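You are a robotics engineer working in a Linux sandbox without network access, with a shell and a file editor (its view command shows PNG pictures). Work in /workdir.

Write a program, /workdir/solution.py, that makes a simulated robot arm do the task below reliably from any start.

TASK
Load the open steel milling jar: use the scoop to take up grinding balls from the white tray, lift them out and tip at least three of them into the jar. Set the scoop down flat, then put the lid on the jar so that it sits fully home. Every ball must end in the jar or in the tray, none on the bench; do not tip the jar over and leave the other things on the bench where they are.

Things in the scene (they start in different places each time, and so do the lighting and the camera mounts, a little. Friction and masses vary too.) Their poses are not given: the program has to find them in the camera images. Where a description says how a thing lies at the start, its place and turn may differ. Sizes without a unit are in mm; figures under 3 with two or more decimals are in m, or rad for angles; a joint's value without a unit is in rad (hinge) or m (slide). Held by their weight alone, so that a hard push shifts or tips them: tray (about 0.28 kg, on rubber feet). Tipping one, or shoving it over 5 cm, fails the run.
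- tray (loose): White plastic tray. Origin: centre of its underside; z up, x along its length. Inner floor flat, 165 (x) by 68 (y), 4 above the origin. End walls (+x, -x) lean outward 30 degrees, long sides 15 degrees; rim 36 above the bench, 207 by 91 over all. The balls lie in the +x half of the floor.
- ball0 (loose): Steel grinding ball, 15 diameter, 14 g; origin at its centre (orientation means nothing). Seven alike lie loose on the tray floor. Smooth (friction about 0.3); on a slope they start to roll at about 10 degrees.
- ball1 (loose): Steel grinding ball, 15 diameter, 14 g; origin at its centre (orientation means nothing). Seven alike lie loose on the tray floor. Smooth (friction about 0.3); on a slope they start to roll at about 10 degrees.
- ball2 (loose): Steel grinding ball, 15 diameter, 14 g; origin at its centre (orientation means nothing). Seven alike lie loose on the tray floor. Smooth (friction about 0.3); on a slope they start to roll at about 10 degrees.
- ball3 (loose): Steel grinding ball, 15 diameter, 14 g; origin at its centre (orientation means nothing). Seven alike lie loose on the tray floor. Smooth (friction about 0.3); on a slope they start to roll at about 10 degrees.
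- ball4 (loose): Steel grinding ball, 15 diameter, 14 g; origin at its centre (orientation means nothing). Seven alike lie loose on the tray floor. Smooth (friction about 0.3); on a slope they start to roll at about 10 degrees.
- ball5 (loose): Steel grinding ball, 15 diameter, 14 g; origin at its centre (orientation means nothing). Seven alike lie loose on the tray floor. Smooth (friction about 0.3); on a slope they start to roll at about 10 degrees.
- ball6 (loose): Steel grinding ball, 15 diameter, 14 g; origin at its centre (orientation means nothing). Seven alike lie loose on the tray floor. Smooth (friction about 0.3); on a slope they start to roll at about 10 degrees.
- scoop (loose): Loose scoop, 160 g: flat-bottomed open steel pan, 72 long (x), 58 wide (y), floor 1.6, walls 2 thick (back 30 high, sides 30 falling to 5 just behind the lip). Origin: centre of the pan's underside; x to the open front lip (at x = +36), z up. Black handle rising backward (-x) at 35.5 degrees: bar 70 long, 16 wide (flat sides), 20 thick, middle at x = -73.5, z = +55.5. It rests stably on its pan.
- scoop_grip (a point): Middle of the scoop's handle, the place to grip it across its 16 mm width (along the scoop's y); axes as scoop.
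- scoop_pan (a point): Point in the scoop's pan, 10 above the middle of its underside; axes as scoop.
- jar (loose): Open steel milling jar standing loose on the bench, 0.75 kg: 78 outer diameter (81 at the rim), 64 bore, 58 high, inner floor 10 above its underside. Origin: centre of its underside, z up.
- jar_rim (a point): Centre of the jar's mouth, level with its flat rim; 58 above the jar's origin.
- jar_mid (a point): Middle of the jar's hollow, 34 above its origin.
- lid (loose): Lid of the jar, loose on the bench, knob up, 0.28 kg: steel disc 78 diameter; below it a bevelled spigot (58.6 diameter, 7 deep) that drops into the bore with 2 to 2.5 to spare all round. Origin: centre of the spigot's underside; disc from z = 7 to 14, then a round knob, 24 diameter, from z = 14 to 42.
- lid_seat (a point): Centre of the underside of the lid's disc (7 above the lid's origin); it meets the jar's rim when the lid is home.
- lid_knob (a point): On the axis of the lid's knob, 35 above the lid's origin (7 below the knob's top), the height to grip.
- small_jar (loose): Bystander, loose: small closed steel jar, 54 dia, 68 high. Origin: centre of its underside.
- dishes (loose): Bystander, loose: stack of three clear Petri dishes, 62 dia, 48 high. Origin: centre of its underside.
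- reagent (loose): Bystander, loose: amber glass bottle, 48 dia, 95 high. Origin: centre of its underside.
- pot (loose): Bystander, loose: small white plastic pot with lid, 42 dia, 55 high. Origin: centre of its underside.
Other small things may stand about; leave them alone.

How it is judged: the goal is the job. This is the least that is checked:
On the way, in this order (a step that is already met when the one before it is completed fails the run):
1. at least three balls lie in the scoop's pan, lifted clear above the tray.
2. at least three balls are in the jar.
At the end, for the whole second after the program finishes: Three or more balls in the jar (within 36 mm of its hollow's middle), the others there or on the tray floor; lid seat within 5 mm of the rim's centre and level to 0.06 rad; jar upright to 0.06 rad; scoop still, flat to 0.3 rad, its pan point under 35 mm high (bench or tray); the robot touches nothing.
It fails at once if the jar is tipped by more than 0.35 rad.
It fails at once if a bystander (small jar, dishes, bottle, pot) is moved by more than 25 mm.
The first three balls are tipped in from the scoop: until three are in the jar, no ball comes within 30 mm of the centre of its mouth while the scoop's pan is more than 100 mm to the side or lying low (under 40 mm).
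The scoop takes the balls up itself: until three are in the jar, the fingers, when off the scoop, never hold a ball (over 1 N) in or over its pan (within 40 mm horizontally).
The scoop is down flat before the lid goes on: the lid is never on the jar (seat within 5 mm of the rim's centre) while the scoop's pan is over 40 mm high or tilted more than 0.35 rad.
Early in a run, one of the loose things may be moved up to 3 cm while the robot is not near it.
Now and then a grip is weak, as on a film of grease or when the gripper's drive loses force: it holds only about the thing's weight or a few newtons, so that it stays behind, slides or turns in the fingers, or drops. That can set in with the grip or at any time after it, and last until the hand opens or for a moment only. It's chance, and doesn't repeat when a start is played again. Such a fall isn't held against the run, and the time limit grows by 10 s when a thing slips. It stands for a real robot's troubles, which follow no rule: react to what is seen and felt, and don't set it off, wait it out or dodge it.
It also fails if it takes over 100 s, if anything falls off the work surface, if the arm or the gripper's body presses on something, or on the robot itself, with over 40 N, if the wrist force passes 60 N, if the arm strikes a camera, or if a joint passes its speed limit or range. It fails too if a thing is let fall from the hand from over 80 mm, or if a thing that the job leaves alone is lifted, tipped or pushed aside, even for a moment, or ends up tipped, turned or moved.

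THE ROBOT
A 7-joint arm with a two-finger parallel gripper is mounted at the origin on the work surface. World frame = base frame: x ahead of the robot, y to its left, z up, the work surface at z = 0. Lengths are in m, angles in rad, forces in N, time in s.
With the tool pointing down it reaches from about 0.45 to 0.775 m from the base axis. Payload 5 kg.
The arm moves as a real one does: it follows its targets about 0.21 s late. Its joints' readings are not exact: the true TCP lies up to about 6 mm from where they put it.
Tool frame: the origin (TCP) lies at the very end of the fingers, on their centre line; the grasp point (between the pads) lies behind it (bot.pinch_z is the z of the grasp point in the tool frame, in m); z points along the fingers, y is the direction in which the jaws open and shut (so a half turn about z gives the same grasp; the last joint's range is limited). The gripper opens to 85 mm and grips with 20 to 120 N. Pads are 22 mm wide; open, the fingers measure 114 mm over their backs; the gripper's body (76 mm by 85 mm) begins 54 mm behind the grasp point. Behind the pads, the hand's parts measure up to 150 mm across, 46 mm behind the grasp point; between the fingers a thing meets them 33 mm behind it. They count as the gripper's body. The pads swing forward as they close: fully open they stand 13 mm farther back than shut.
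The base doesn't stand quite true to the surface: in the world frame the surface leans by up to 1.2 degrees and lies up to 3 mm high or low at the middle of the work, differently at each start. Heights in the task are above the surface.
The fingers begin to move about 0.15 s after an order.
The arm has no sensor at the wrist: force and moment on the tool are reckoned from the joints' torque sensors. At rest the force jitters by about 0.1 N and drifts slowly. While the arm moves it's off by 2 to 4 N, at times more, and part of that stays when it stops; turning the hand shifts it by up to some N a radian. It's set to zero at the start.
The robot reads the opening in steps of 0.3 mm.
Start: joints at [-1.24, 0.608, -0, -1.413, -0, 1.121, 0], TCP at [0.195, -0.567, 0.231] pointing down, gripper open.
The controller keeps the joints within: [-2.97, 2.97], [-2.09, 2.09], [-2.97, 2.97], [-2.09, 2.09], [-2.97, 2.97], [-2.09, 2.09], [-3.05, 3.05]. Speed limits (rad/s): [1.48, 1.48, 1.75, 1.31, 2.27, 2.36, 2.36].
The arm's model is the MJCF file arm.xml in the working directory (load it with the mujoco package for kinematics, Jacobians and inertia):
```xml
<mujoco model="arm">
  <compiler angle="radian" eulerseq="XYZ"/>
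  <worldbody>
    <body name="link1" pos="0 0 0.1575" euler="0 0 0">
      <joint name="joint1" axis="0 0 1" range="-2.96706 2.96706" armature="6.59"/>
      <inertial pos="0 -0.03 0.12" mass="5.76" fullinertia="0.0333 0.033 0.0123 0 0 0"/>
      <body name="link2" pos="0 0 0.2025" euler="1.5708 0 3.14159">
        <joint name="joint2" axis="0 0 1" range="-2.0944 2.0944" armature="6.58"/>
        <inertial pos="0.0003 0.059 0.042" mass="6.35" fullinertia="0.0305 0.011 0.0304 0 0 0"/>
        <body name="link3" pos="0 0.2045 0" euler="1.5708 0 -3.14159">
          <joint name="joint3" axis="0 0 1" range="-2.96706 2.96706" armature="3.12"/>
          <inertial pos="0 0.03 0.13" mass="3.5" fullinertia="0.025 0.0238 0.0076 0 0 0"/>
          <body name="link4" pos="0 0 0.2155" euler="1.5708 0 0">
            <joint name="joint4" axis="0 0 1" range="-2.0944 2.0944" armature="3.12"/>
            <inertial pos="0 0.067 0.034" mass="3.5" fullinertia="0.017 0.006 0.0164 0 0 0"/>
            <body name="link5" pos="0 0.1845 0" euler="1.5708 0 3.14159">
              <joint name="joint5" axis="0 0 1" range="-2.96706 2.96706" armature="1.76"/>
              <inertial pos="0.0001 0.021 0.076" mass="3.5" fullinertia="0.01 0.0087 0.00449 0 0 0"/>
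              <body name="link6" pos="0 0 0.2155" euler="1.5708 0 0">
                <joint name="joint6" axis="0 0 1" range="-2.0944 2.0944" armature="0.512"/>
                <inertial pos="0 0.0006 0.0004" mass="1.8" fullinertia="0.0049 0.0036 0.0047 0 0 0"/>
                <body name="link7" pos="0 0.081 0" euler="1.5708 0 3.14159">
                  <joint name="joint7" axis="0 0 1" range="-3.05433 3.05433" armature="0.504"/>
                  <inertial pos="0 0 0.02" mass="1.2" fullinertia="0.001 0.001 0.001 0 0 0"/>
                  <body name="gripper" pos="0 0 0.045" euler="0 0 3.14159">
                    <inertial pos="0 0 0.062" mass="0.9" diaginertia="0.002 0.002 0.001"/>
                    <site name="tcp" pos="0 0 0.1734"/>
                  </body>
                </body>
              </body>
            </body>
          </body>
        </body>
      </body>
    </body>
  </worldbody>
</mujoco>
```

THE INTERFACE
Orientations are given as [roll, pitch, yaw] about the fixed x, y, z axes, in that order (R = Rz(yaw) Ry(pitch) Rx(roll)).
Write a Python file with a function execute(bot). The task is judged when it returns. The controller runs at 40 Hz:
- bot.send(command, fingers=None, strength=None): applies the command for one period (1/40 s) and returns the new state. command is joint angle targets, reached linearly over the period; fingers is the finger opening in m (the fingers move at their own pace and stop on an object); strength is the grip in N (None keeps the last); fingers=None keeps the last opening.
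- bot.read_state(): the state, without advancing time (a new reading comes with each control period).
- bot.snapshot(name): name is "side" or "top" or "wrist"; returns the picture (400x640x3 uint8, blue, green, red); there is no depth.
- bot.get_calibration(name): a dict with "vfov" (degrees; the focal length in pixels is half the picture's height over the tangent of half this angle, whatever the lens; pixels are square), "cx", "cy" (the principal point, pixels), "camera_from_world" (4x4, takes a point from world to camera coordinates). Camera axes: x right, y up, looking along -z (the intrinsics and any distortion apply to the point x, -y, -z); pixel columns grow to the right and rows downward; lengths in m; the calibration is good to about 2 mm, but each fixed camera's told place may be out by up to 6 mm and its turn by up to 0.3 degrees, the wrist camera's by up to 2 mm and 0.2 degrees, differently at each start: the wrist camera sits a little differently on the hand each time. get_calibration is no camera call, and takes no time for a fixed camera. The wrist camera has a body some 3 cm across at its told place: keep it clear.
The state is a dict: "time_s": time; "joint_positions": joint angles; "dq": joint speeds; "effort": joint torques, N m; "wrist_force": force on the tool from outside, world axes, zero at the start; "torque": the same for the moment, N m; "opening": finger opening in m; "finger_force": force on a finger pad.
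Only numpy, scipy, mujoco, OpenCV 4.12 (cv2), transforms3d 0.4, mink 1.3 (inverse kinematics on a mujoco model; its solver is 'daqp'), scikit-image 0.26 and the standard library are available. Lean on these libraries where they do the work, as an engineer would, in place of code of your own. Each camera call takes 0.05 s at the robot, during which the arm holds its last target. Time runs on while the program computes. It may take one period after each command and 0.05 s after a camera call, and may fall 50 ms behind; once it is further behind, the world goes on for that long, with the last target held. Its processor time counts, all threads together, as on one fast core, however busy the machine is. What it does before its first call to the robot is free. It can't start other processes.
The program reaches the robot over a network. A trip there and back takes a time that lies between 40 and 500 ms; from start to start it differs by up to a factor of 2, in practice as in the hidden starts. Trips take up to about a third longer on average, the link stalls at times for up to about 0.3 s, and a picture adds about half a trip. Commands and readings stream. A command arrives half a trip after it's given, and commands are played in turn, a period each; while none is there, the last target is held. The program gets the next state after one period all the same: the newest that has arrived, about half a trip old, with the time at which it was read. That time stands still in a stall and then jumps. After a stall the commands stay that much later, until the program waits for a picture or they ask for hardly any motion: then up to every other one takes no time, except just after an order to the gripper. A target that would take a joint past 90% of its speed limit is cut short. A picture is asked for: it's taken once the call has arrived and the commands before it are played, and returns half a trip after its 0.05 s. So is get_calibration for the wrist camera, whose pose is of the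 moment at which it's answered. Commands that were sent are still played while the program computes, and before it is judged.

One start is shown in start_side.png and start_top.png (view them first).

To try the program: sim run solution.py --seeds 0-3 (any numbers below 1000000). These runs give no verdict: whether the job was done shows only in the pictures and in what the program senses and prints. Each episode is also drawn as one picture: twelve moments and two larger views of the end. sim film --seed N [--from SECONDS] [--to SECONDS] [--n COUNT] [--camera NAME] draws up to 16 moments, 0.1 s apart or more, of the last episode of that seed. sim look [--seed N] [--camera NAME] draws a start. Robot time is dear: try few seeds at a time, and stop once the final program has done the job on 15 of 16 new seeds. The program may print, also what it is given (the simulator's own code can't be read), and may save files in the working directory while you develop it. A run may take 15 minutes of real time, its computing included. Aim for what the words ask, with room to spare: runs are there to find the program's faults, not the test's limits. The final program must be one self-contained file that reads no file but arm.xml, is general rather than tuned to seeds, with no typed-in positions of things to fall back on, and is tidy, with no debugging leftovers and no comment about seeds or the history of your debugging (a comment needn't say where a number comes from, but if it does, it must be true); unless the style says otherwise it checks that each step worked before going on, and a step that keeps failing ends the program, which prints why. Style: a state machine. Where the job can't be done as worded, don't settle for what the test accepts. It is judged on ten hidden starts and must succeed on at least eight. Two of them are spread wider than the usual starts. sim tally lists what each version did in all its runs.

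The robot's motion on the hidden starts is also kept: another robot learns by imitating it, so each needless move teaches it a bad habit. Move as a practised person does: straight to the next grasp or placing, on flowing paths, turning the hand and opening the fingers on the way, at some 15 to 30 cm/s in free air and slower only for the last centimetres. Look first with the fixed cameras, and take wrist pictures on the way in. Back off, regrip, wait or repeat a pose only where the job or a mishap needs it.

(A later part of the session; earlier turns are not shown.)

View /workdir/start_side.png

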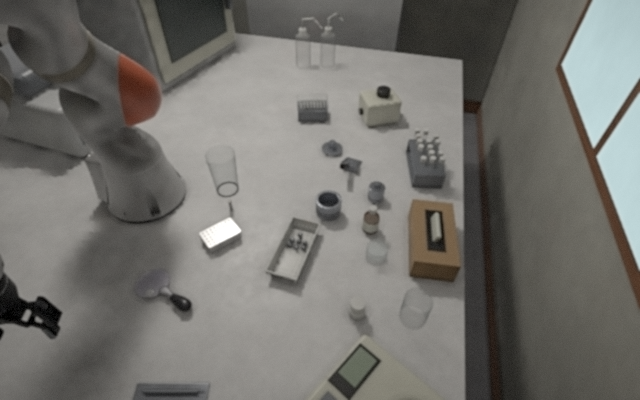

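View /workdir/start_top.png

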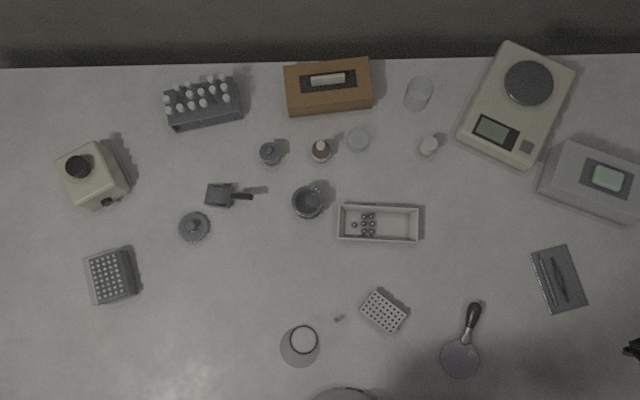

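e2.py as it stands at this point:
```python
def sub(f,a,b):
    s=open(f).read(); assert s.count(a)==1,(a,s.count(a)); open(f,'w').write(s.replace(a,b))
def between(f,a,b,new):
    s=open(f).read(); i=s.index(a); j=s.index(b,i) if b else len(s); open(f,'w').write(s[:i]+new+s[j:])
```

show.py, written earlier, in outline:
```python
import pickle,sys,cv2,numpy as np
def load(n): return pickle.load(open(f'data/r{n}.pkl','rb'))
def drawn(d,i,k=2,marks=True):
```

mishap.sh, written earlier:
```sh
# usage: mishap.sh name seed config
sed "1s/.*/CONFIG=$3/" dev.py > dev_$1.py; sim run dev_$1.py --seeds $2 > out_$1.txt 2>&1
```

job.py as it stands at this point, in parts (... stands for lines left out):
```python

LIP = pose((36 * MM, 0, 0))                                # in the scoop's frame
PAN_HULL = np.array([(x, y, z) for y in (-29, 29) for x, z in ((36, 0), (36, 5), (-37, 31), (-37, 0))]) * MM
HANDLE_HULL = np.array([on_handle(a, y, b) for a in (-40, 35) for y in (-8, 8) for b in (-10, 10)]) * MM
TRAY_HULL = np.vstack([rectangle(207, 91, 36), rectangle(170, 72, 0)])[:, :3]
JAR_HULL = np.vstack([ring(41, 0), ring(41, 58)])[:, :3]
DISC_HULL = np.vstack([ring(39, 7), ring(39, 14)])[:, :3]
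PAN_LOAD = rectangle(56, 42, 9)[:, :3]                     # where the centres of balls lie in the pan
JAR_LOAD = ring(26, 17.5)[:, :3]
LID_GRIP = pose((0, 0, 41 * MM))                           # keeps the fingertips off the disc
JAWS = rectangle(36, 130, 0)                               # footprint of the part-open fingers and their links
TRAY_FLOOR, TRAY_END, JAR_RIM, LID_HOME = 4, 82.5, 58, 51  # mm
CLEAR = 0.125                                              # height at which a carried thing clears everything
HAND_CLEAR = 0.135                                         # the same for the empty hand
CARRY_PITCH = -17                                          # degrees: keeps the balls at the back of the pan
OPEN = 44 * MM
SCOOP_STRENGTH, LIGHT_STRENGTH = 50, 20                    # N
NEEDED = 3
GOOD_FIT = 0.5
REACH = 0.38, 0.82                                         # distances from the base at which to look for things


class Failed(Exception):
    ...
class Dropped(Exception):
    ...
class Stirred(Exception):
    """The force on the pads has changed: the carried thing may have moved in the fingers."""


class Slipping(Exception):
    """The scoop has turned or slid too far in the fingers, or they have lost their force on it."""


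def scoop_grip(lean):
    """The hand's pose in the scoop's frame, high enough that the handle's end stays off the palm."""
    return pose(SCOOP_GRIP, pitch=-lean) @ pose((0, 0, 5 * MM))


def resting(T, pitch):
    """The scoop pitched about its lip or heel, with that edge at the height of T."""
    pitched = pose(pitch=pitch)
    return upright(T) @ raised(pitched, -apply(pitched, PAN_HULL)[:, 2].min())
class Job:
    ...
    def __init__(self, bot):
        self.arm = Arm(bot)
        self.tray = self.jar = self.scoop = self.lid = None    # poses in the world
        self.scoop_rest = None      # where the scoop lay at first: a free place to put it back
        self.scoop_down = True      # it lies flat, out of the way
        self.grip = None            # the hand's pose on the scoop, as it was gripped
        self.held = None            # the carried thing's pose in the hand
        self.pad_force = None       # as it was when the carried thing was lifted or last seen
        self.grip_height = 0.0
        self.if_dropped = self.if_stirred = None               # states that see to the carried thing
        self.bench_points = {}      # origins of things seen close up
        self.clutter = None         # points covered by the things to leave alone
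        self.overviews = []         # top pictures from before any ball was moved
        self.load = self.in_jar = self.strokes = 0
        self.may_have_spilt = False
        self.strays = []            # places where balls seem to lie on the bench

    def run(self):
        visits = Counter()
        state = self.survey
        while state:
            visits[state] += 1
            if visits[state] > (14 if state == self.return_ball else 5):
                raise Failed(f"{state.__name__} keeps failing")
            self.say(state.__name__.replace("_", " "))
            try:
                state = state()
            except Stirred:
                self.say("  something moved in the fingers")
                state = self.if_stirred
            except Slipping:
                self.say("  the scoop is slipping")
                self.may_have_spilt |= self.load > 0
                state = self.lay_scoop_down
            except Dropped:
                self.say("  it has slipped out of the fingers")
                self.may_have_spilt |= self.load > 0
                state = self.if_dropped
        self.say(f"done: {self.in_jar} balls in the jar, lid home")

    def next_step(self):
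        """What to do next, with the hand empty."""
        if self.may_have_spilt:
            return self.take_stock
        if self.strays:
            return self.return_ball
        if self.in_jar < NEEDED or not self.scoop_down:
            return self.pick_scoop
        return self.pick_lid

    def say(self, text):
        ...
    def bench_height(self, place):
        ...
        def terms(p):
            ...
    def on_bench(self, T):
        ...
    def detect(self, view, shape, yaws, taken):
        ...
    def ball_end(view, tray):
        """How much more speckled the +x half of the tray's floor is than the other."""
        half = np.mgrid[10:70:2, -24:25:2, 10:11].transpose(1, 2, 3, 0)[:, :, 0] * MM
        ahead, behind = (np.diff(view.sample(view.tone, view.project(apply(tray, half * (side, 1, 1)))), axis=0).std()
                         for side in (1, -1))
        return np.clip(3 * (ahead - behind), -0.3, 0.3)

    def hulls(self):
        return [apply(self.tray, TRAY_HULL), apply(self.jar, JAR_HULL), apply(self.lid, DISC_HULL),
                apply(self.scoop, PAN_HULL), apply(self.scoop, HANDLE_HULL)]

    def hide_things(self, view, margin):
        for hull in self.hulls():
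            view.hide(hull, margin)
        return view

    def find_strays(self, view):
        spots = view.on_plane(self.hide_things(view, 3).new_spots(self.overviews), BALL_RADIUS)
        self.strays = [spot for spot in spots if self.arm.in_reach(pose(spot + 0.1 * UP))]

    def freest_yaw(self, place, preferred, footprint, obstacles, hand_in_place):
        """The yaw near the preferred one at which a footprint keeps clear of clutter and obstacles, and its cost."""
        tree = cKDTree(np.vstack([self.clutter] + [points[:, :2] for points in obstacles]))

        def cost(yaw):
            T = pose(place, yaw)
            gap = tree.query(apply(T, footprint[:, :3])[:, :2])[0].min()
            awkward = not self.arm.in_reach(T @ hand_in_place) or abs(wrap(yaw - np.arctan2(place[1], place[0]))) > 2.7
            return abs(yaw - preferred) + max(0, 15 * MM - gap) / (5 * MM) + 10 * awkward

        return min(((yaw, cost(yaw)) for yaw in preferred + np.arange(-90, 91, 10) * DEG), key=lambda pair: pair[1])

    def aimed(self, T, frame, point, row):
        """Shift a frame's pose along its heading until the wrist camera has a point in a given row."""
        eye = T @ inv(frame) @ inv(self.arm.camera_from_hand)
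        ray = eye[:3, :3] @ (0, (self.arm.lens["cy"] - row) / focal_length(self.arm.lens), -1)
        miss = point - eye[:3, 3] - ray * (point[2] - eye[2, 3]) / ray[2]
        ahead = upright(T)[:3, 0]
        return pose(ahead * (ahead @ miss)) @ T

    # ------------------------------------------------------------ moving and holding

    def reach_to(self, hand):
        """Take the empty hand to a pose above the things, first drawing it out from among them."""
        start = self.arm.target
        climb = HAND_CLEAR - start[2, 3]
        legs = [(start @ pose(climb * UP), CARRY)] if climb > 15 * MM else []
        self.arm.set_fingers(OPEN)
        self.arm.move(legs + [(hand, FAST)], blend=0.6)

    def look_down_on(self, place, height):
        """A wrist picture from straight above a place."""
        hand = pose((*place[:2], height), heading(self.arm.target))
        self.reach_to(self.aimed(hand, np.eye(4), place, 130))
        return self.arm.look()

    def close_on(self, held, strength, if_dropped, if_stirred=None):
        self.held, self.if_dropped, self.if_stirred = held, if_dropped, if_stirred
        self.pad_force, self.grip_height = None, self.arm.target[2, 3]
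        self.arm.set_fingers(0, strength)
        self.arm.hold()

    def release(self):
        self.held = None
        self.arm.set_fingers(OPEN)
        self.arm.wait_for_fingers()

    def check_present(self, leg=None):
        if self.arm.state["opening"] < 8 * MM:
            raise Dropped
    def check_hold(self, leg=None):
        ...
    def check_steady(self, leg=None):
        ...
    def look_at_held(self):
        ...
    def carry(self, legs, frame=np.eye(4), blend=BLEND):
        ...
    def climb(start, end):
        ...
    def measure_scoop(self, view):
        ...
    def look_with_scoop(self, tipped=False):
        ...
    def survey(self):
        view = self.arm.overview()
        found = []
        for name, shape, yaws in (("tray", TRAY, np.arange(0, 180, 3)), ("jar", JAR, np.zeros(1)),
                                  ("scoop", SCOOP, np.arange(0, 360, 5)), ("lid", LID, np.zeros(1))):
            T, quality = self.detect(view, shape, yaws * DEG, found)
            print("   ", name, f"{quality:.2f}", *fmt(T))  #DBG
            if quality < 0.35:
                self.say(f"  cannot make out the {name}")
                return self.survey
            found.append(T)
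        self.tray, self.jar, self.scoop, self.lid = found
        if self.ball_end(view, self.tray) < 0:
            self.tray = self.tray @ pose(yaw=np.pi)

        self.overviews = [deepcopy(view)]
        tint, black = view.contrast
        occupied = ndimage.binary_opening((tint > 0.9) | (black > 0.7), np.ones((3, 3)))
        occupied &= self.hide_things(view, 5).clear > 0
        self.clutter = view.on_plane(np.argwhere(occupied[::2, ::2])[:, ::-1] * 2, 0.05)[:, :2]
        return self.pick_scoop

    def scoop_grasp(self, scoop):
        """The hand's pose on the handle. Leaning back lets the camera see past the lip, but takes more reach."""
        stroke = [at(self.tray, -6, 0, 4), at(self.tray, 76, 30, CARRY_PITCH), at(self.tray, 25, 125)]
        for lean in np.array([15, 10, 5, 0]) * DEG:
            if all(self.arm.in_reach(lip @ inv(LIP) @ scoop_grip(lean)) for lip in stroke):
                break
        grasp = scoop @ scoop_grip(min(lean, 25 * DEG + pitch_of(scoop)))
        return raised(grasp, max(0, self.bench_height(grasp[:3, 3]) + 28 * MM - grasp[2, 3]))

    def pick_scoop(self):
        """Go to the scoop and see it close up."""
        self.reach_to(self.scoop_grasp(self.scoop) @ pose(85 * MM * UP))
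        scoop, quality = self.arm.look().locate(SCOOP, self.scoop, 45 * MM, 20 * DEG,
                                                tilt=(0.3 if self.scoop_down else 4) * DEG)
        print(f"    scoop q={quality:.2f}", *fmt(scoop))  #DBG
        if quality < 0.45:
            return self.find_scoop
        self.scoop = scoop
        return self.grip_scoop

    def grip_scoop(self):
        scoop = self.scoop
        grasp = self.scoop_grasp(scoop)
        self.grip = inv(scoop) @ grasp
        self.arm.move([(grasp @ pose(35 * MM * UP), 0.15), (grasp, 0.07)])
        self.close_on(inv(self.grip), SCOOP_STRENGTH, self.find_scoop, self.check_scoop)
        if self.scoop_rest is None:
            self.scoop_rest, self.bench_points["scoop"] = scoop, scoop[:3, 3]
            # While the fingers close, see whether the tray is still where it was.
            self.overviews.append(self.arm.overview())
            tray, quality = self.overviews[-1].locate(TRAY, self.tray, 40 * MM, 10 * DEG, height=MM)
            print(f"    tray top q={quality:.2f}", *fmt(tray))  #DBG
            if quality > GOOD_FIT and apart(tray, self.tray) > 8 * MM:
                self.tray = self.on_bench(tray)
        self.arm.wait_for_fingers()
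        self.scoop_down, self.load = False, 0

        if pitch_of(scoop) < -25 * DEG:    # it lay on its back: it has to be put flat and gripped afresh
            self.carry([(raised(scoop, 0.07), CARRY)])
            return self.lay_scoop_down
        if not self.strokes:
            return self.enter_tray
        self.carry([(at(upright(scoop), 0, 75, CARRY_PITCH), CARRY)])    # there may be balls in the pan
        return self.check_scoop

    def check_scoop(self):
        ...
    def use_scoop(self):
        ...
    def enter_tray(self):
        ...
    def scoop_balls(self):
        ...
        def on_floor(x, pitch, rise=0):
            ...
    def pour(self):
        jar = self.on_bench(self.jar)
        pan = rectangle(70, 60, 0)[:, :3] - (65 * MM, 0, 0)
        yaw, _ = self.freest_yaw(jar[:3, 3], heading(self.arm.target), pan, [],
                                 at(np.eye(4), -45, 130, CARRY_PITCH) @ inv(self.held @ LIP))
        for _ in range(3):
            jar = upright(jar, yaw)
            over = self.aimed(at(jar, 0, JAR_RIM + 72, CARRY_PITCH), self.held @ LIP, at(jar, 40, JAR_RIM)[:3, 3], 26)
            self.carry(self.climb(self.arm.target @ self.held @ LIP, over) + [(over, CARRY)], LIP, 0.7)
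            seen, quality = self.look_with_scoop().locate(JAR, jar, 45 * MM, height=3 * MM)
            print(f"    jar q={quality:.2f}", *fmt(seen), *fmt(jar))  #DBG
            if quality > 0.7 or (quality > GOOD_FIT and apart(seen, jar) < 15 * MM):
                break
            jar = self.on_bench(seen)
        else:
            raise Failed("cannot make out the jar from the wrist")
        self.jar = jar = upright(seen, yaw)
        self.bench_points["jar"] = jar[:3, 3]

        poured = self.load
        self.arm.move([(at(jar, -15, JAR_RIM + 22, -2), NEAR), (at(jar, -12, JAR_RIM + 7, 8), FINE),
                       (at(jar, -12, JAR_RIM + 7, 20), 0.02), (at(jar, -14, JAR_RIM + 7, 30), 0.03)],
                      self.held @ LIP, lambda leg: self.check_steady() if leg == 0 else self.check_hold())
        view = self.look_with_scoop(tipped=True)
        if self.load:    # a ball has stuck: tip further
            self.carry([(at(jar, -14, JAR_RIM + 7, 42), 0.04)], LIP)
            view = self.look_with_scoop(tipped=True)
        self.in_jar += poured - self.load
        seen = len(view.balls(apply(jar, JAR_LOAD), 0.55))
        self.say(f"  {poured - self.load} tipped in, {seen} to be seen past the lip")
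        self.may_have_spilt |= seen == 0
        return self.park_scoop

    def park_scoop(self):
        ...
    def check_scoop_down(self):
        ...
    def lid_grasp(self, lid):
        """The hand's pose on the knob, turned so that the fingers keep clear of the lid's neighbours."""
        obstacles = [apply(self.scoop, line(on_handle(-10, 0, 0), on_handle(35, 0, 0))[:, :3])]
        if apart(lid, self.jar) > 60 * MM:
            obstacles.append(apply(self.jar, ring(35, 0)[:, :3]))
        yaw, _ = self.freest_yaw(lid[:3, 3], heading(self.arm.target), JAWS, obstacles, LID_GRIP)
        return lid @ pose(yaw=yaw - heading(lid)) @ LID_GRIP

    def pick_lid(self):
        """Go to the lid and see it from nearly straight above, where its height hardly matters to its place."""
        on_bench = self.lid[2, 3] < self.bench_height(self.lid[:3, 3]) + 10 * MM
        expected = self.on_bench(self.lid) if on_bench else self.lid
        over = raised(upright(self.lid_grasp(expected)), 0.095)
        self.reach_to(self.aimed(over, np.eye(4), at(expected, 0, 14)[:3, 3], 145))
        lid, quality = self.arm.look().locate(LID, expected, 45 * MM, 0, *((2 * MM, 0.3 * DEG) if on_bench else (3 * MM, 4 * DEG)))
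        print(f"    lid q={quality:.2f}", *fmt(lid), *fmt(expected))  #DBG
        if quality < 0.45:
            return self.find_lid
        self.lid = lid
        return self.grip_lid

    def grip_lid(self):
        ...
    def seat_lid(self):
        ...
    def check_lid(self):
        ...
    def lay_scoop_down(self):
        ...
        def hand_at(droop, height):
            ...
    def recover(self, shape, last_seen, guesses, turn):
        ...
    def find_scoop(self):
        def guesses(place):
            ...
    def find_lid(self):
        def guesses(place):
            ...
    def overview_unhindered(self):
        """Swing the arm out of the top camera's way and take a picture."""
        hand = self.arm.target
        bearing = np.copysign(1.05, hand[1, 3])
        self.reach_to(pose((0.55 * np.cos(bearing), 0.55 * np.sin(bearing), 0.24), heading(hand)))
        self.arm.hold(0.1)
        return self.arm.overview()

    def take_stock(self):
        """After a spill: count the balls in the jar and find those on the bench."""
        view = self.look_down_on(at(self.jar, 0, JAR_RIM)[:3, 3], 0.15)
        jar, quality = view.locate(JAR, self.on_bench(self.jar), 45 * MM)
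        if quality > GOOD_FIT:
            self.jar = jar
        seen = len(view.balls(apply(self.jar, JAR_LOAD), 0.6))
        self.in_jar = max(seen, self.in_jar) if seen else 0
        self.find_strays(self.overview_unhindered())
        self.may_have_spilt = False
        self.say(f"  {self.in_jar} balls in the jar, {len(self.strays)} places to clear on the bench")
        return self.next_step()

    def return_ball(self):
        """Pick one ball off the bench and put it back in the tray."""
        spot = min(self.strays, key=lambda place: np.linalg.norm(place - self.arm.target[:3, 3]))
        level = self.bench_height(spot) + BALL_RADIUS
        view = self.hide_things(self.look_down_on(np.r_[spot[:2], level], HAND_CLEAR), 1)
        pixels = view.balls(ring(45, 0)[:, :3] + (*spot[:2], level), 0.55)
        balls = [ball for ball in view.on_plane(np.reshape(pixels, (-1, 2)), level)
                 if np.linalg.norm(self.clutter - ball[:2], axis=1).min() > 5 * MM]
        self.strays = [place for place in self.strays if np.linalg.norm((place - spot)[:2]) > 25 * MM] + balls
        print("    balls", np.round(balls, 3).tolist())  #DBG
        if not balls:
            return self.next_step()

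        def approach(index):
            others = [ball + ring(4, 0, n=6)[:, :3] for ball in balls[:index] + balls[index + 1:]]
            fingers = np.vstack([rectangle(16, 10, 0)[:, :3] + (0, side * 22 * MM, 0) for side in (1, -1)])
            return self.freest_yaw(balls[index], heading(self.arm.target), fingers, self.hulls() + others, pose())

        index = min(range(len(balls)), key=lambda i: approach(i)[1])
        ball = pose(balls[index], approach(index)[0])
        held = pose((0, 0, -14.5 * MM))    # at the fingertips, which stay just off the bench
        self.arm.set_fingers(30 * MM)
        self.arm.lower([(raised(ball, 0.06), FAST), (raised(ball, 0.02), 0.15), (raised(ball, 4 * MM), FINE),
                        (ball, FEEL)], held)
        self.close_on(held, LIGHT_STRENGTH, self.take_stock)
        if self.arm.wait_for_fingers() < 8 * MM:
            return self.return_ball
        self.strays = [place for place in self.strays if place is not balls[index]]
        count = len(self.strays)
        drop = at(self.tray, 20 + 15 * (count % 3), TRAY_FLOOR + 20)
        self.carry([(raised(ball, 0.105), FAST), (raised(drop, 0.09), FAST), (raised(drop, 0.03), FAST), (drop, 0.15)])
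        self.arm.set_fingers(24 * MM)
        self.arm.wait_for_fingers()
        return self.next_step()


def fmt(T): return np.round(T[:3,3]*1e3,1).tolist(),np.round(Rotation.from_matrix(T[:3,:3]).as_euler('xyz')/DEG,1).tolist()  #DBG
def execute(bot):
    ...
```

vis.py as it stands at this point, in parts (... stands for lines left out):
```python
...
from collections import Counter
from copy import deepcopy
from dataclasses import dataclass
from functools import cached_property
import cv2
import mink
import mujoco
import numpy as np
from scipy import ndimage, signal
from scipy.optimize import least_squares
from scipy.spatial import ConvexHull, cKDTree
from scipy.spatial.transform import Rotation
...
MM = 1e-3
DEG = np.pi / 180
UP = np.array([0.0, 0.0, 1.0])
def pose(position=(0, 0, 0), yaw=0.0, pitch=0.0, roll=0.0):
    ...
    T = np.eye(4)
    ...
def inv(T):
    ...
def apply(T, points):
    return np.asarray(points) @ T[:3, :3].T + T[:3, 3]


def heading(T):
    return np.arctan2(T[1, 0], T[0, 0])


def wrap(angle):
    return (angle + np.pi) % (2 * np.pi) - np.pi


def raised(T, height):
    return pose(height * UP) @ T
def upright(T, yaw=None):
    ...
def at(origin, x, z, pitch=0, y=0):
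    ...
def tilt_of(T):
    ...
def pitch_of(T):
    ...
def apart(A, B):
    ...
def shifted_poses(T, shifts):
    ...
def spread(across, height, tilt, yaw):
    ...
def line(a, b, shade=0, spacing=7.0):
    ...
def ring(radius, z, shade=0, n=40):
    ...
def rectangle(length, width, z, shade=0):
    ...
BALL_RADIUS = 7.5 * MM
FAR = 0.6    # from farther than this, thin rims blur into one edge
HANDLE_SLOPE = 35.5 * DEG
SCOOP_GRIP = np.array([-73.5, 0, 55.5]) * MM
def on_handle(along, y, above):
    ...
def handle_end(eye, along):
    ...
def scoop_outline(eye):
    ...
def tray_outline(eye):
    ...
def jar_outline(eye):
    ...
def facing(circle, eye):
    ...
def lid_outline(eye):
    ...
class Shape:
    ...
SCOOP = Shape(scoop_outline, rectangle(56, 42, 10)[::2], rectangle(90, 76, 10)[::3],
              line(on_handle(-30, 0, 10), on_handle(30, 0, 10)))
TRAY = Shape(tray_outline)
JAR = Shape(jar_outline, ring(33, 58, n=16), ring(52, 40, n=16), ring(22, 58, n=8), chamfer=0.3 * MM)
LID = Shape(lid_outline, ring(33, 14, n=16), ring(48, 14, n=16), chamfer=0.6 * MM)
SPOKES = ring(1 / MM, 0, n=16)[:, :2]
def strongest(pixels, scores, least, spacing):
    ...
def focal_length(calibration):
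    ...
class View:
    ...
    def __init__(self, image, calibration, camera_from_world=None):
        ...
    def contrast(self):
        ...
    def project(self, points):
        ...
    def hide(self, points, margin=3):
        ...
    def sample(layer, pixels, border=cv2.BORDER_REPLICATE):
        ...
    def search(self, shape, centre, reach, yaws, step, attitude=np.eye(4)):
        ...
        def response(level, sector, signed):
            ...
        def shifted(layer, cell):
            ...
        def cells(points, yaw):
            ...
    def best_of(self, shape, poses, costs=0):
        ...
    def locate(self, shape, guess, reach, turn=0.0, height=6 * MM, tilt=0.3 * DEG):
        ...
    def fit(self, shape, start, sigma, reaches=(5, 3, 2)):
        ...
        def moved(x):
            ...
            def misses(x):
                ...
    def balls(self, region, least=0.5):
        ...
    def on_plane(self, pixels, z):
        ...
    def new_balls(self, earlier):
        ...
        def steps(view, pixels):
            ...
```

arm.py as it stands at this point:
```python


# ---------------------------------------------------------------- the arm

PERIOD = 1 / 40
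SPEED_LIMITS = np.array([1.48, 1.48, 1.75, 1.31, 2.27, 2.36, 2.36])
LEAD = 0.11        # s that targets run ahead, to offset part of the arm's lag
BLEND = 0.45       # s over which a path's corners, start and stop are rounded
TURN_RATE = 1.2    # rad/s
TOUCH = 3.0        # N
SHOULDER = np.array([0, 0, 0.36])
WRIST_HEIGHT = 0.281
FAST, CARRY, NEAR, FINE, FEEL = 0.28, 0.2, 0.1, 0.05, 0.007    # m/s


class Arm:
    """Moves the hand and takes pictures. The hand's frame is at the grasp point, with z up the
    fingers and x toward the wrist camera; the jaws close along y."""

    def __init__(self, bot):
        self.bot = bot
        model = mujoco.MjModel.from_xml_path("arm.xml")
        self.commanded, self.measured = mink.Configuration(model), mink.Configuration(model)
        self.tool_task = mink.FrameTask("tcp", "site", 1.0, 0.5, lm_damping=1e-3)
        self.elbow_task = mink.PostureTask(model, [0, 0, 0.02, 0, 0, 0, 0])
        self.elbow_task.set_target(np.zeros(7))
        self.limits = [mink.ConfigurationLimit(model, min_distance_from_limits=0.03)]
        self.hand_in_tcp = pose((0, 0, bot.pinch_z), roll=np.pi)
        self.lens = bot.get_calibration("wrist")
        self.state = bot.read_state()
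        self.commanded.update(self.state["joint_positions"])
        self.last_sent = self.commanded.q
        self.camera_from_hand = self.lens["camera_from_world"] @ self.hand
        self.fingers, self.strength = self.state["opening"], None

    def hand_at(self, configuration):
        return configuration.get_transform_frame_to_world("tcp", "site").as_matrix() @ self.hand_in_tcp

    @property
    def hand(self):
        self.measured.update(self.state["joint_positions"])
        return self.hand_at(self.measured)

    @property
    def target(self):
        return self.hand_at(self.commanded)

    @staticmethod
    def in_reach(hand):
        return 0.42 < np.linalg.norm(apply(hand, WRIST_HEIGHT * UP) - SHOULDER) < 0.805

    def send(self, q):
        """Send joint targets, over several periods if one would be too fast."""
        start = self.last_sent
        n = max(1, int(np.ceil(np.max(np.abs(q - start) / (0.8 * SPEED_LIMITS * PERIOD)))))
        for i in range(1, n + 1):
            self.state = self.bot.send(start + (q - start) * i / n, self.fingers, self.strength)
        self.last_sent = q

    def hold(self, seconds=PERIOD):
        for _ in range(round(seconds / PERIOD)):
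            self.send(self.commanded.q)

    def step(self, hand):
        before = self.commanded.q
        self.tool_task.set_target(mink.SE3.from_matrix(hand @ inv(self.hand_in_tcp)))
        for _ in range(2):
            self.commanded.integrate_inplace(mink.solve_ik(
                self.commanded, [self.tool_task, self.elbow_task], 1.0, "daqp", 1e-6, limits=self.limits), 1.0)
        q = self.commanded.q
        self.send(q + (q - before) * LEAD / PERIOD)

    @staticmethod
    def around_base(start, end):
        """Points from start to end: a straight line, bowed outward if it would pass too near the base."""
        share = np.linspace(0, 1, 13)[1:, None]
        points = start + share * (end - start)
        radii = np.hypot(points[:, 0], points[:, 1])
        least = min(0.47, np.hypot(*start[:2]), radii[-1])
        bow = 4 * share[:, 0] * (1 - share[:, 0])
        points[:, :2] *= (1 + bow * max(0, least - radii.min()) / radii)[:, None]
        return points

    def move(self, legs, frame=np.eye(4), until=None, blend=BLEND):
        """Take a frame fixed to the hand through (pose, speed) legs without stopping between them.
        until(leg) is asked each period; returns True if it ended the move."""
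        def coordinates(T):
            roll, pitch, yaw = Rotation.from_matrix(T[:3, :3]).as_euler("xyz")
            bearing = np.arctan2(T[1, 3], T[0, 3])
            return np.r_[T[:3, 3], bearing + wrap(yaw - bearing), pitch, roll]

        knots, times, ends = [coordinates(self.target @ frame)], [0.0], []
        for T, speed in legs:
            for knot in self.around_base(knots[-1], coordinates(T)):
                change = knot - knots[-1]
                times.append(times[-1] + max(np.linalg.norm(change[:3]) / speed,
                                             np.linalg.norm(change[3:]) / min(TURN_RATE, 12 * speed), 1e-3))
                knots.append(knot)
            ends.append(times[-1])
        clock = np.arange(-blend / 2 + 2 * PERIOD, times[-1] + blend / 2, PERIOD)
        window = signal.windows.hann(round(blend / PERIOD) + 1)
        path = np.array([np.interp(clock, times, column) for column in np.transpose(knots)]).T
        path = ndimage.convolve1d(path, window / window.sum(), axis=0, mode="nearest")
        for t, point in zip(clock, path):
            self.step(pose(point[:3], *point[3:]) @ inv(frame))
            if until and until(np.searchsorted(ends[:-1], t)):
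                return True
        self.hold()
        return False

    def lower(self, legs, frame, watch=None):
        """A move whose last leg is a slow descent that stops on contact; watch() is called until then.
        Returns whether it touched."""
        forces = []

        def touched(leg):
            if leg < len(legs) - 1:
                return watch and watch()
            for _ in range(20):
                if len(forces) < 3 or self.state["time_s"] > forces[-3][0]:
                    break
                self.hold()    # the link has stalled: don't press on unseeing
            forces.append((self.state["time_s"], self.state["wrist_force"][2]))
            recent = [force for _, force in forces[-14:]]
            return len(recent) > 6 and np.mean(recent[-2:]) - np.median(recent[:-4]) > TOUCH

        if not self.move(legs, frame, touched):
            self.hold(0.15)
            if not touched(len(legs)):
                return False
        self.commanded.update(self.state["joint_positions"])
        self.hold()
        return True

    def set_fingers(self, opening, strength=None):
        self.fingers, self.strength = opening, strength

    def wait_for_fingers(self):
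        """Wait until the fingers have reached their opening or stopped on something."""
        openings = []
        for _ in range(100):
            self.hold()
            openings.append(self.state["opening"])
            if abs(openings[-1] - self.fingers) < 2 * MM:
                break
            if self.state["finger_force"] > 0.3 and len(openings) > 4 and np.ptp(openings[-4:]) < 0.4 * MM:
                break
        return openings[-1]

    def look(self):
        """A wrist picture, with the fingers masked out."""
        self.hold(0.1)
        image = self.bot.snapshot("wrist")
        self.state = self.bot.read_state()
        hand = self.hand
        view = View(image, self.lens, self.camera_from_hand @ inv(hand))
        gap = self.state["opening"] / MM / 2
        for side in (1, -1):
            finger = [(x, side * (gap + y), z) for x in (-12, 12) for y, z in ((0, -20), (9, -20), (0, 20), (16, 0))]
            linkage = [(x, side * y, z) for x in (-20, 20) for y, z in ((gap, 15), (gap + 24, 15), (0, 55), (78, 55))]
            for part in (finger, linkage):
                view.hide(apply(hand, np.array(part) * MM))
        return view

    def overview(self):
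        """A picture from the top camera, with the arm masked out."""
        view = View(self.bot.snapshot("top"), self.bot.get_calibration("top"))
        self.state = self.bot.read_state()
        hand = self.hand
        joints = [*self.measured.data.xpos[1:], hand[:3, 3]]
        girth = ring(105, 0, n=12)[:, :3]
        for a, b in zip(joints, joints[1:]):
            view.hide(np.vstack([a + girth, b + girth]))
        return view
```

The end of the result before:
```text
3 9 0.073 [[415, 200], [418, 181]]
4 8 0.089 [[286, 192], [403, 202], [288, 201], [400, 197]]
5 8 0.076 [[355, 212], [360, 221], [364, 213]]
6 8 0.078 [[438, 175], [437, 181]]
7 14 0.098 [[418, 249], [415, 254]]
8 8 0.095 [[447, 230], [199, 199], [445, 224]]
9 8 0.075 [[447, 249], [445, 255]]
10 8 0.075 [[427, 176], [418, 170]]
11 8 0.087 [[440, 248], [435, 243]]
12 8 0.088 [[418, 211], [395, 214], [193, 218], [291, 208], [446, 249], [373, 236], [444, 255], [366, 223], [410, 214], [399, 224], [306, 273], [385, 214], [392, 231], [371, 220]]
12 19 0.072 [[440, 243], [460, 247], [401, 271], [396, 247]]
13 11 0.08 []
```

```bash
cd /workdir && python - <<'EOF'
from e2 import *
sub('job.py','''JAWS = rectangle(36, 130, 0)                               # footprint of the part-open fingers and their links
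''','')
sub('job.py','''def scoop_grip(lean):
    """The hand's pose in the scoop's frame, high enough that the handle's end stays off the palm."""
    return pose(SCOOP_GRIP, pitch=-lean) @ pose((0, 0, 5 * MM))
''','''def scoop_grip(lean, along=0, above=5):
    """The hand's pose in the scoop's frame, high enough that the handle's end stays off the palm."""
    return at(pose(on_handle(along, 0, 0) * MM, pitch=-lean), 0, above)


def jaws(opening):
    """Points that fill the fingers, their links and the room between them, in the hand's frame."""
    layers = ((11, 8, -18.7), (11, 12, 0), (15, 20, 18), (19.5, 32, 40), (38, 32, 56))
    return np.array([(x * half_width, y * (opening / MM / 2 + back), z) for half_width, back, z in layers
                     for x in (-1, 0, 1) for y in np.linspace(-1, 1, 7)]) * MM
''')
between('job.py','    def find_strays(self','    def aimed(','''    def find_strays(self, view):
        lid, quality = view.locate(LID, self.on_bench(self.lid), 40 * MM, height=MM)
        if quality > 0.7 and apart(lid, self.lid) > 12 * MM:
            self.lid = lid
        spots = view.on_plane(self.hide_things(view, 1).new_balls(self.overviews), BALL_RADIUS)
        self.strays = [spot for spot in spots if 0.28 < np.hypot(*spot[:2]) < 0.92]
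        print("    strays", np.round(self.strays, 3).tolist())  #DBG

    def hindrance(self, hands, body, hulls):
        """For each pose of the hand: how short of room its body's points are, and whether it is out of reach."""
        points = np.array([apply(hand, body) for hand in hands])
        gaps = [cKDTree(self.clutter).query(points[..., :2], distance_upper_bound=0.1)[0] - 12 * MM]
        for hull in hulls:
            if np.linalg.norm(hull - hands[0][:3, 3], axis=1).min() < 0.12:
                planes = ConvexHull(hull).equations
                gaps.append((points @ planes[:, :3].T + planes[:, 3]).max(axis=2))
        awkward = [not self.arm.in_reach(hand) or abs(wrap(heading(hand) - bearing(hand))) > 2.7 for hand in hands]
        return np.maximum(0, 1 - np.min(gaps, axis=2) / (4 * MM)).sum(axis=0) + 10 * np.array(awkward)

    def freest_turn(self, T, hand_in_place, body, hulls):
        """Turn a pose about its own z, as little as may be from the hand's heading, to give the hand room."""
        turns = np.arange(-90, 91, 10) * DEG
        options = [T @ pose(yaw=heading(self.arm.target) - heading(T) + turn) for turn in turns]
        return options[np.argmin(np.abs(turns) + self.hindrance([T @ hand_in_place for T in options], body, hulls))]

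''')
sub('vis.py','''def wrap(angle):''','''def bearing(T):
    return np.arctan2(T[1, 3], T[0, 3])


def wrap(angle):''')
sub('arm.py','''            bearing = np.arctan2(T[1, 3], T[0, 3])
            return np.r_[T[:3, 3], bearing + wrap(yaw - bearing), pitch, roll]''','''            return np.r_[T[:3, 3], bearing(T) + wrap(yaw - bearing(T)), pitch, roll]''')
sub('job.py','''        bearing = np.copysign(1.05, hand[1, 3])
        self.reach_to(pose((0.55 * np.cos(bearing), 0.55 * np.sin(bearing), 0.24), heading(hand)))''','''        self.reach_to(pose((0.27, np.copysign(0.48, hand[1, 3]), 0.24), heading(hand)))''')
between('job.py','''        grasp = scoop @ scoop_grip(min(lean''','    def pick_scoop','''        lean = min(lean, 25 * DEG + pitch_of(scoop))
        grasps = [scoop @ scoop_grip(lean, *place) for place in ((0, 5), (12, 5), (20, 8), (27, 11))]
        grasps = [raised(T, max(0, self.bench_height(T[:3, 3]) + 28 * MM - T[2, 3])) for T in grasps]
        if self.scoop_rest is None:
            return grasps[0]
        # A scoop that has fallen beside something may have to be taken nearer the end of its handle.
        return grasps[np.argmin(self.hindrance(grasps, jaws(OPEN), self.hulls()[:3]) + 0.3 * np.arange(4))]

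''')
sub('job.py','''        self.arm.wait_for_fingers()
        self.scoop_down, self.load = False, 0
''','''        if not 12 * MM < self.arm.wait_for_fingers() < 19 * MM:
            self.say("  the fingers are not on the handle alone")
            self.release()
            return self.find_scoop
        self.scoop_down, self.load = False, 0
''')
sub('job.py','''        pan = rectangle(70, 60, 0)[:, :3] - (65 * MM, 0, 0)
        yaw, _ = self.freest_yaw(jar[:3, 3], heading(self.arm.target), pan, [],
                                 at(np.eye(4), -45, 130, CARRY_PITCH) @ inv(self.held @ LIP))
''','''        hand_over_jar = at(np.eye(4), -45, 130, CARRY_PITCH) @ inv(self.held @ LIP)
        yaw = heading(self.freest_turn(jar, hand_over_jar, apply(self.held, rectangle(70, 60, 0)[:, :3]), []))
''')
between('job.py','''        obstacles = [apply(self.scoop, line(''','    def pick_lid','''        neighbours = self.hulls()[3:] + self.hulls()[:1 + (apart(lid, self.jar) > 60 * MM)]
        return self.freest_turn(lid, LID_GRIP, jaws(OPEN + 10 * MM), neighbours) @ LID_GRIP

''')
sub('job.py','''        self.arm.wait_for_fingers()
        return self.seat_lid
''','''        if not 18 * MM < self.arm.wait_for_fingers() < 27 * MM:
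            self.say("  the fingers are not on the knob")
            self.release()
            return self.find_lid
        return self.seat_lid
''')
EOF
grep -n "hulls()" job.py
```

```text
159:        for hull in self.hulls():
327:        return grasps[np.argmin(self.hindrance(grasps, jaws(OPEN), self.hulls()[:3]) + 0.3 * np.arange(4))]
486:        neighbours = self.hulls()[3:] + self.hulls()[:1 + (apart(lid, self.jar) > 60 * MM)]
669:            return self.freest_yaw(balls[index], heading(self.arm.target), fingers, self.hulls() + others, pose())
```

```bash
cd /workdir && python - <<'EOF'
from e2 import *
between('job.py','    def hulls(self)','    def hide_things','''    def hulls(self, with_scoop=True):
        hulls = [apply(self.tray, TRAY_HULL), apply(self.jar, JAR_HULL), apply(self.lid, DISC_HULL)]
        return hulls + [apply(self.scoop, hull) for hull in (PAN_HULL, HANDLE_HULL) if with_scoop]

''')
sub('job.py','self.hulls()[:3])','self.hulls(False))')
between('job.py','        neighbours = self.hulls()[3:]','    def pick_lid','''        return self.freest_turn(lid, LID_GRIP, jaws(OPEN + 10 * MM), self.hulls()) @ LID_GRIP

''')
between('job.py','''        tint, black = view.contrast
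        occupied''','        return self.pick_scoop\n\n    def scoop_grasp','''        self.find_clutter(view)
''')
sub('job.py','''    def find_strays(self''','''    def find_clutter(self, view):
        tint, black = view.contrast
        occupied = ndimage.binary_opening((tint > 0.9) | (black > 0.7), np.ones((3, 3)))
        for spot in self.strays:
            view.hide(spot[None], 6)
        occupied &= self.hide_things(view, 5).clear > 0
        self.clutter = view.on_plane(np.argwhere(occupied[::2, ::2])[:, ::-1] * 2, 0.05)[:, :2]

    def find_strays(self''')
sub('job.py','''        self.find_strays(self.overview_unhindered())
''','''        view = self.overview_unhindered()
        self.find_strays(view)
        self.find_clutter(view)
''')
between('job.py','    def look_down_on','    def close_on','''    def look_down_on(self, place, height):
        """A wrist picture from above a place, with the hand leaning if it is very near or far."""
        hand = self.aimed(pose((*place[:2], height), heading(self.arm.target)), np.eye(4), place, 130)
        pivot = pose(place, bearing(hand))
        leaning = (at(pivot, 0, 0, lean) @ inv(pivot) @ hand for lean in (0, 8, -8, 16, -16, 25, -25))
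        self.reach_to(next(filter(self.arm.in_reach, leaning), hand))
        return self.arm.look()

''')
between('job.py','    def return_ball','\n\ndef fmt','''    def ball_grasp(self, ball, others):
        """The best pose of the hand on a ball, and its cost. Leaning the hand, and taking the ball
        near the edge of the pads, serves for balls that lie against something or very near or far."""
        hands, costs = [], []
        for turn in np.arange(-90, 91, 15) * DEG:
            for lean, aside in ((0, 0), (0, 6), (0, -6), (12, 5), (-12, -5), (22, -5), (-22, 5)):
                hand = at(at(pose(ball, heading(self.arm.target) + turn), 0, 0, lean), aside, 14)
                hands.append(raised(hand, ball[2] - BALL_RADIUS + 1.5 * MM - apply(hand, FINGERTIPS)[:, 2].min()))
                costs.append(0.3 * abs(turn) + abs(lean) / 30 + abs(aside) / 15)
        costs = costs + self.hindrance(hands, jaws(PINCH), self.hulls() + [BALL_HULL + other for other in others])
        return hands[costs.argmin()], costs.min()

    def return_ball(self):
        """Pick one ball off the bench and put it back in the tray."""
        spot = min(self.strays, key=lambda place: np.linalg.norm(place - self.arm.target[:3, 3]))
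        spot = np.r_[spot[:2], self.bench_height(spot) + BALL_RADIUS]
        view = self.hide_things(self.look_down_on(spot, HAND_CLEAR), 1)
        balls = list(view.on_plane(view.balls(ring(40, 0)[:, :3] + spot, 0.55), spot[2]))
        self.strays = [place for place in self.strays if np.linalg.norm((place - spot)[:2]) > 25 * MM
                       and all(np.linalg.norm((place - ball)[:2]) > 12 * MM for ball in balls)]
        print("    balls", np.round(balls, 3).tolist())  #DBG
        if not balls:
            return self.next_step()
        grasps = [self.ball_grasp(ball, [other for other in balls if other is not ball]) for ball in balls]
        easiest = np.argmin([cost for _, cost in grasps])
        grasp, cost = grasps[easiest]
        print("    grasp", cost, *fmt(grasp))  #DBG
        if cost > 5:
            self.stranded += len(balls)
            return self.next_step()

        self.arm.set_fingers(PINCH)
        self.arm.lower([(raised(grasp, 0.07), FAST), (raised(grasp, 0.022), 0.15), (raised(grasp, 3 * MM), FINE),
                        (grasp, FEEL)], np.eye(4))
        self.close_on(np.eye(4), LIGHT_STRENGTH, self.take_stock)
        self.strays += balls
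        if not 8 * MM < self.arm.wait_for_fingers() < 18 * MM:
            self.release(PINCH)
            return self.return_ball
        del self.strays[easiest - len(balls)]
        drop = at(upright(self.tray), 20 + 15 * (len(self.strays) % 3), TRAY_FLOOR + 33)
        self.carry([(raised(grasp, 0.105), FAST), (raised(drop, 0.085), FAST), (raised(drop, 0.03), FAST), (drop, 0.15)])
        self.release(24 * MM)
        return self.next_step()
''')
sub('job.py','''    def release(self):
        self.held = None
        self.arm.set_fingers(OPEN)''','''    def release(self, opening=OPEN):
        self.held = None
        self.arm.set_fingers(opening)''')
sub('job.py','OPEN = 44 * MM\n','OPEN, PINCH = 44 * MM, 28 * MM                             # openings for the scoop or lid, and for a ball\n')
sub('job.py','PAN_LOAD =','''BALL_HULL = np.vstack([ring(7.5, z, n=6) for z in (-5, 5)])[:, :3]
FINGERTIPS = np.array([(-11, 0, -18.7), (11, 0, -18.7)]) * MM    # in the hand's frame, when shut
PAN_LOAD =''')
sub('job.py','''        self.strays = []            # places where balls seem to lie on the bench
''','''        self.strays = []            # places where balls seem to lie on the bench
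        self.stranded = 0           # balls on the bench that the fingers cannot get at
''')
sub('job.py','''        self.say(f"done:''','''        if self.stranded:
            raise Failed(f"the lid is on, but {self.stranded} spilt balls lie where the fingers cannot get at them")
        self.say(f"done:''')
sub('job.py','''        self.may_have_spilt = False
        self.say(f"  {self.in_jar}''','''        self.may_have_spilt, self.stranded = False, 0
        self.say(f"  {self.in_jar}''')
EOF
cat vis.py arm.py job.py > build.py; python -c "
from show import *"; bash mishap.sh a 9 "('pour',0.9,.022,12)"; cat out_a.txt
```

```text
seed 9: ran (91.68 s, 2.42 s of it while the program computed)
  peaks (forces smoothed over 0.04 s; joint_speed as a share of its limit): {'wrist_N': 26.33, 'joint_speed': 0.7}
  printed:
      0.1 s  survey
    [1.2, 0.94, 0.72]
        tray 0.91 [439.1, -256.4, 0.0] [0.0, 0.0, 97.9]
    [1.95, 1.11, 0.87]
        jar 0.97 [607.4, 120.0, 0.0] [0.0, 0.0, 0.0]
    [1.85, 1.32, 1.24]
        scoop 0.70 [620.0, 311.2, 0.0] [0.0, 0.0, 94.7]
    [1.59, 0.88, 0.92]
        lid 0.98 [428.3, 350.6, 0.0] [0.0, 0.0, -0.0]
      0.3 s  pick scoop
        scoop q=0.86 [598.8, 336.5, -3.2] [0.0, 0.0, 94.8]
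      5.2 s  grip scoop
        tray top q=0.82 [439.4, -256.4, -0.1] [0.0, -0.1, 97.8]
      7.3 s  enter tray
        held q=1.00 [35.6, -0.8, 0.3] [0.1, -0.1, -0.0]
        load 0
        tray q=0.90 [436.4, -252.6, 2.3] [0.1, 0.0, 98.5]
        touch [-6.0, 0.0, 5.1] [0.0, 5.0, -0.0]
     13.2 s  scoop balls
        held q=0.97 [35.4, -0.8, -0.5] [0.1, 0.1, 0.1]
        load 6
     16.7 s    6 balls in the pan
     16.7 s  pour
       ### forced drop
     18.0 s    the scoop is slipping
     18.0 s  lay scoop down
     18.4 s    it has slipped out of the fingers
     18.4 s  find scoop
        match q=1.00 [530.2, -85.5, -2.9] [0.3, 0.8, 108.0]
        match q=0.48 [532.1, -74.4, 26.4] [-1.6, -42.9, 109.1]
        match q=0.78 [529.6, -81.8, 1.9] [-1.1, -8.0, 108.2]
        match q=0.72 [531.3, -90.3, -3.3] [2.4, 11.3, 107.2]
     19.8 s  take stock
        strays [[0.567, -0.132, 0.008], [0.575, 0.199, 0.008], [0.454, 0.095, 0.008], [0.681, -0.028, 0.008], [0.525, 0.01, 0.008], [0.488, 0.191, 0.008], [0.579, -0.202, 0.008]]
     24.8 s    0 balls in the jar, 7 places to clear on the bench
     24.8 s  return ball
        balls [[0.479, 0.194, 0.006]]
        grasp 0.0 [479.1, 193.8, 18.6] [0.0, 0.0, 98.6]
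     32.8 s  return ball
        balls []
     34.7 s  return ball
        balls []
     35.9 s  return ball
        balls []
     37.5 s  return ball
        balls [[0.519, 0.014, 0.007]]
        grasp 0.0 [519.2, 14.4, 20.0] [0.0, 0.0, 98.5]
     43.9 s  return ball
        balls []
     46.2 s  return ball
        balls [[0.566, 0.202, 0.006]]
        grasp 0.0 [565.9, 202.3, 18.4] [0.0, 0.0, 98.5]
     53.2 s  pick scoop
        scoop q=0.97 [530.2, -84.6, 1.9] [0.2, 0.6, 108.0]
     55.1 s  grip scoop
     57.6 s  check scoop
        held q=0.95 [35.3, -0.5, -1.2] [0.1, 0.6, 0.0]
        load 1
     58.2 s  enter tray
        held q=0.82 [35.4, -0.5, -1.3] [0.0, 0.6, 0.1]
        load 1
        tray q=0.76 [436.3, -252.4, 0.9] [0.1, 0.1, 98.5]
        touch [-45.0, 0.0, 5.4] [0.0, 35.0, 0.0]
     63.5 s  scoop balls
        held q=0.91 [35.3, -0.7, -1.4] [0.0, 0.6, 0.2]
        load 3
     67.7 s    3 balls in the pan
     67.7 s  pour
        held q=0.83 [35.2, -0.7, -1.3] [0.0, 0.5, 0.1]
        load 3
        jar q=0.91 [600.5, 126.2, -0.6] [0.0, -0.0, 98.4] [599.6, 124.8, -1.7] [0.0, 0.0, 98.4]
        held q=0.63 [35.1, -0.8, -1.1] [0.1, 0.4, 0.0]
        load 0
     73.7 s    3 tipped in, 1 to be seen past the lip
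     73.7 s  park scoop
        touch True [-0.0, 0.1, 1.9] [0.0, 0.0, -0.0]
        strays [[0.681, -0.028, 0.008]]
     76.9 s  return ball
        balls []
     79.3 s  pick lid
        lid q=0.85 [418.1, 352.6, -2.7] [0.0, -0.0, -0.0] [428.3, 350.6, -2.9] [0.0, 0.0, -0.0]
     81.9 s  grip lid
     83.8 s  seat lid
        lid held q=0.97 [-0.2, -0.7, -38.9] [-0.0, 0.1, 0.0]
        jar q=0.91 [599.8, 125.2, -1.3] [-0.0, -0.0, 94.8] [600.5, 126.2, -1.3] [0.0, 0.0, 94.8]
        touch [-0.0, 0.0, 53.5] [0.0, 0.0, -0.0]
     88.8 s  check lid
        lid q=0.88 [1.2, 0.8, 51.2] [0.8, -0.7, -0.0]
     90.2 s  done: 3 balls in the jar, lid home
    saved 14
seed 9 drawn, picture: /workdir/pics/film_18_9.png
1 run
```

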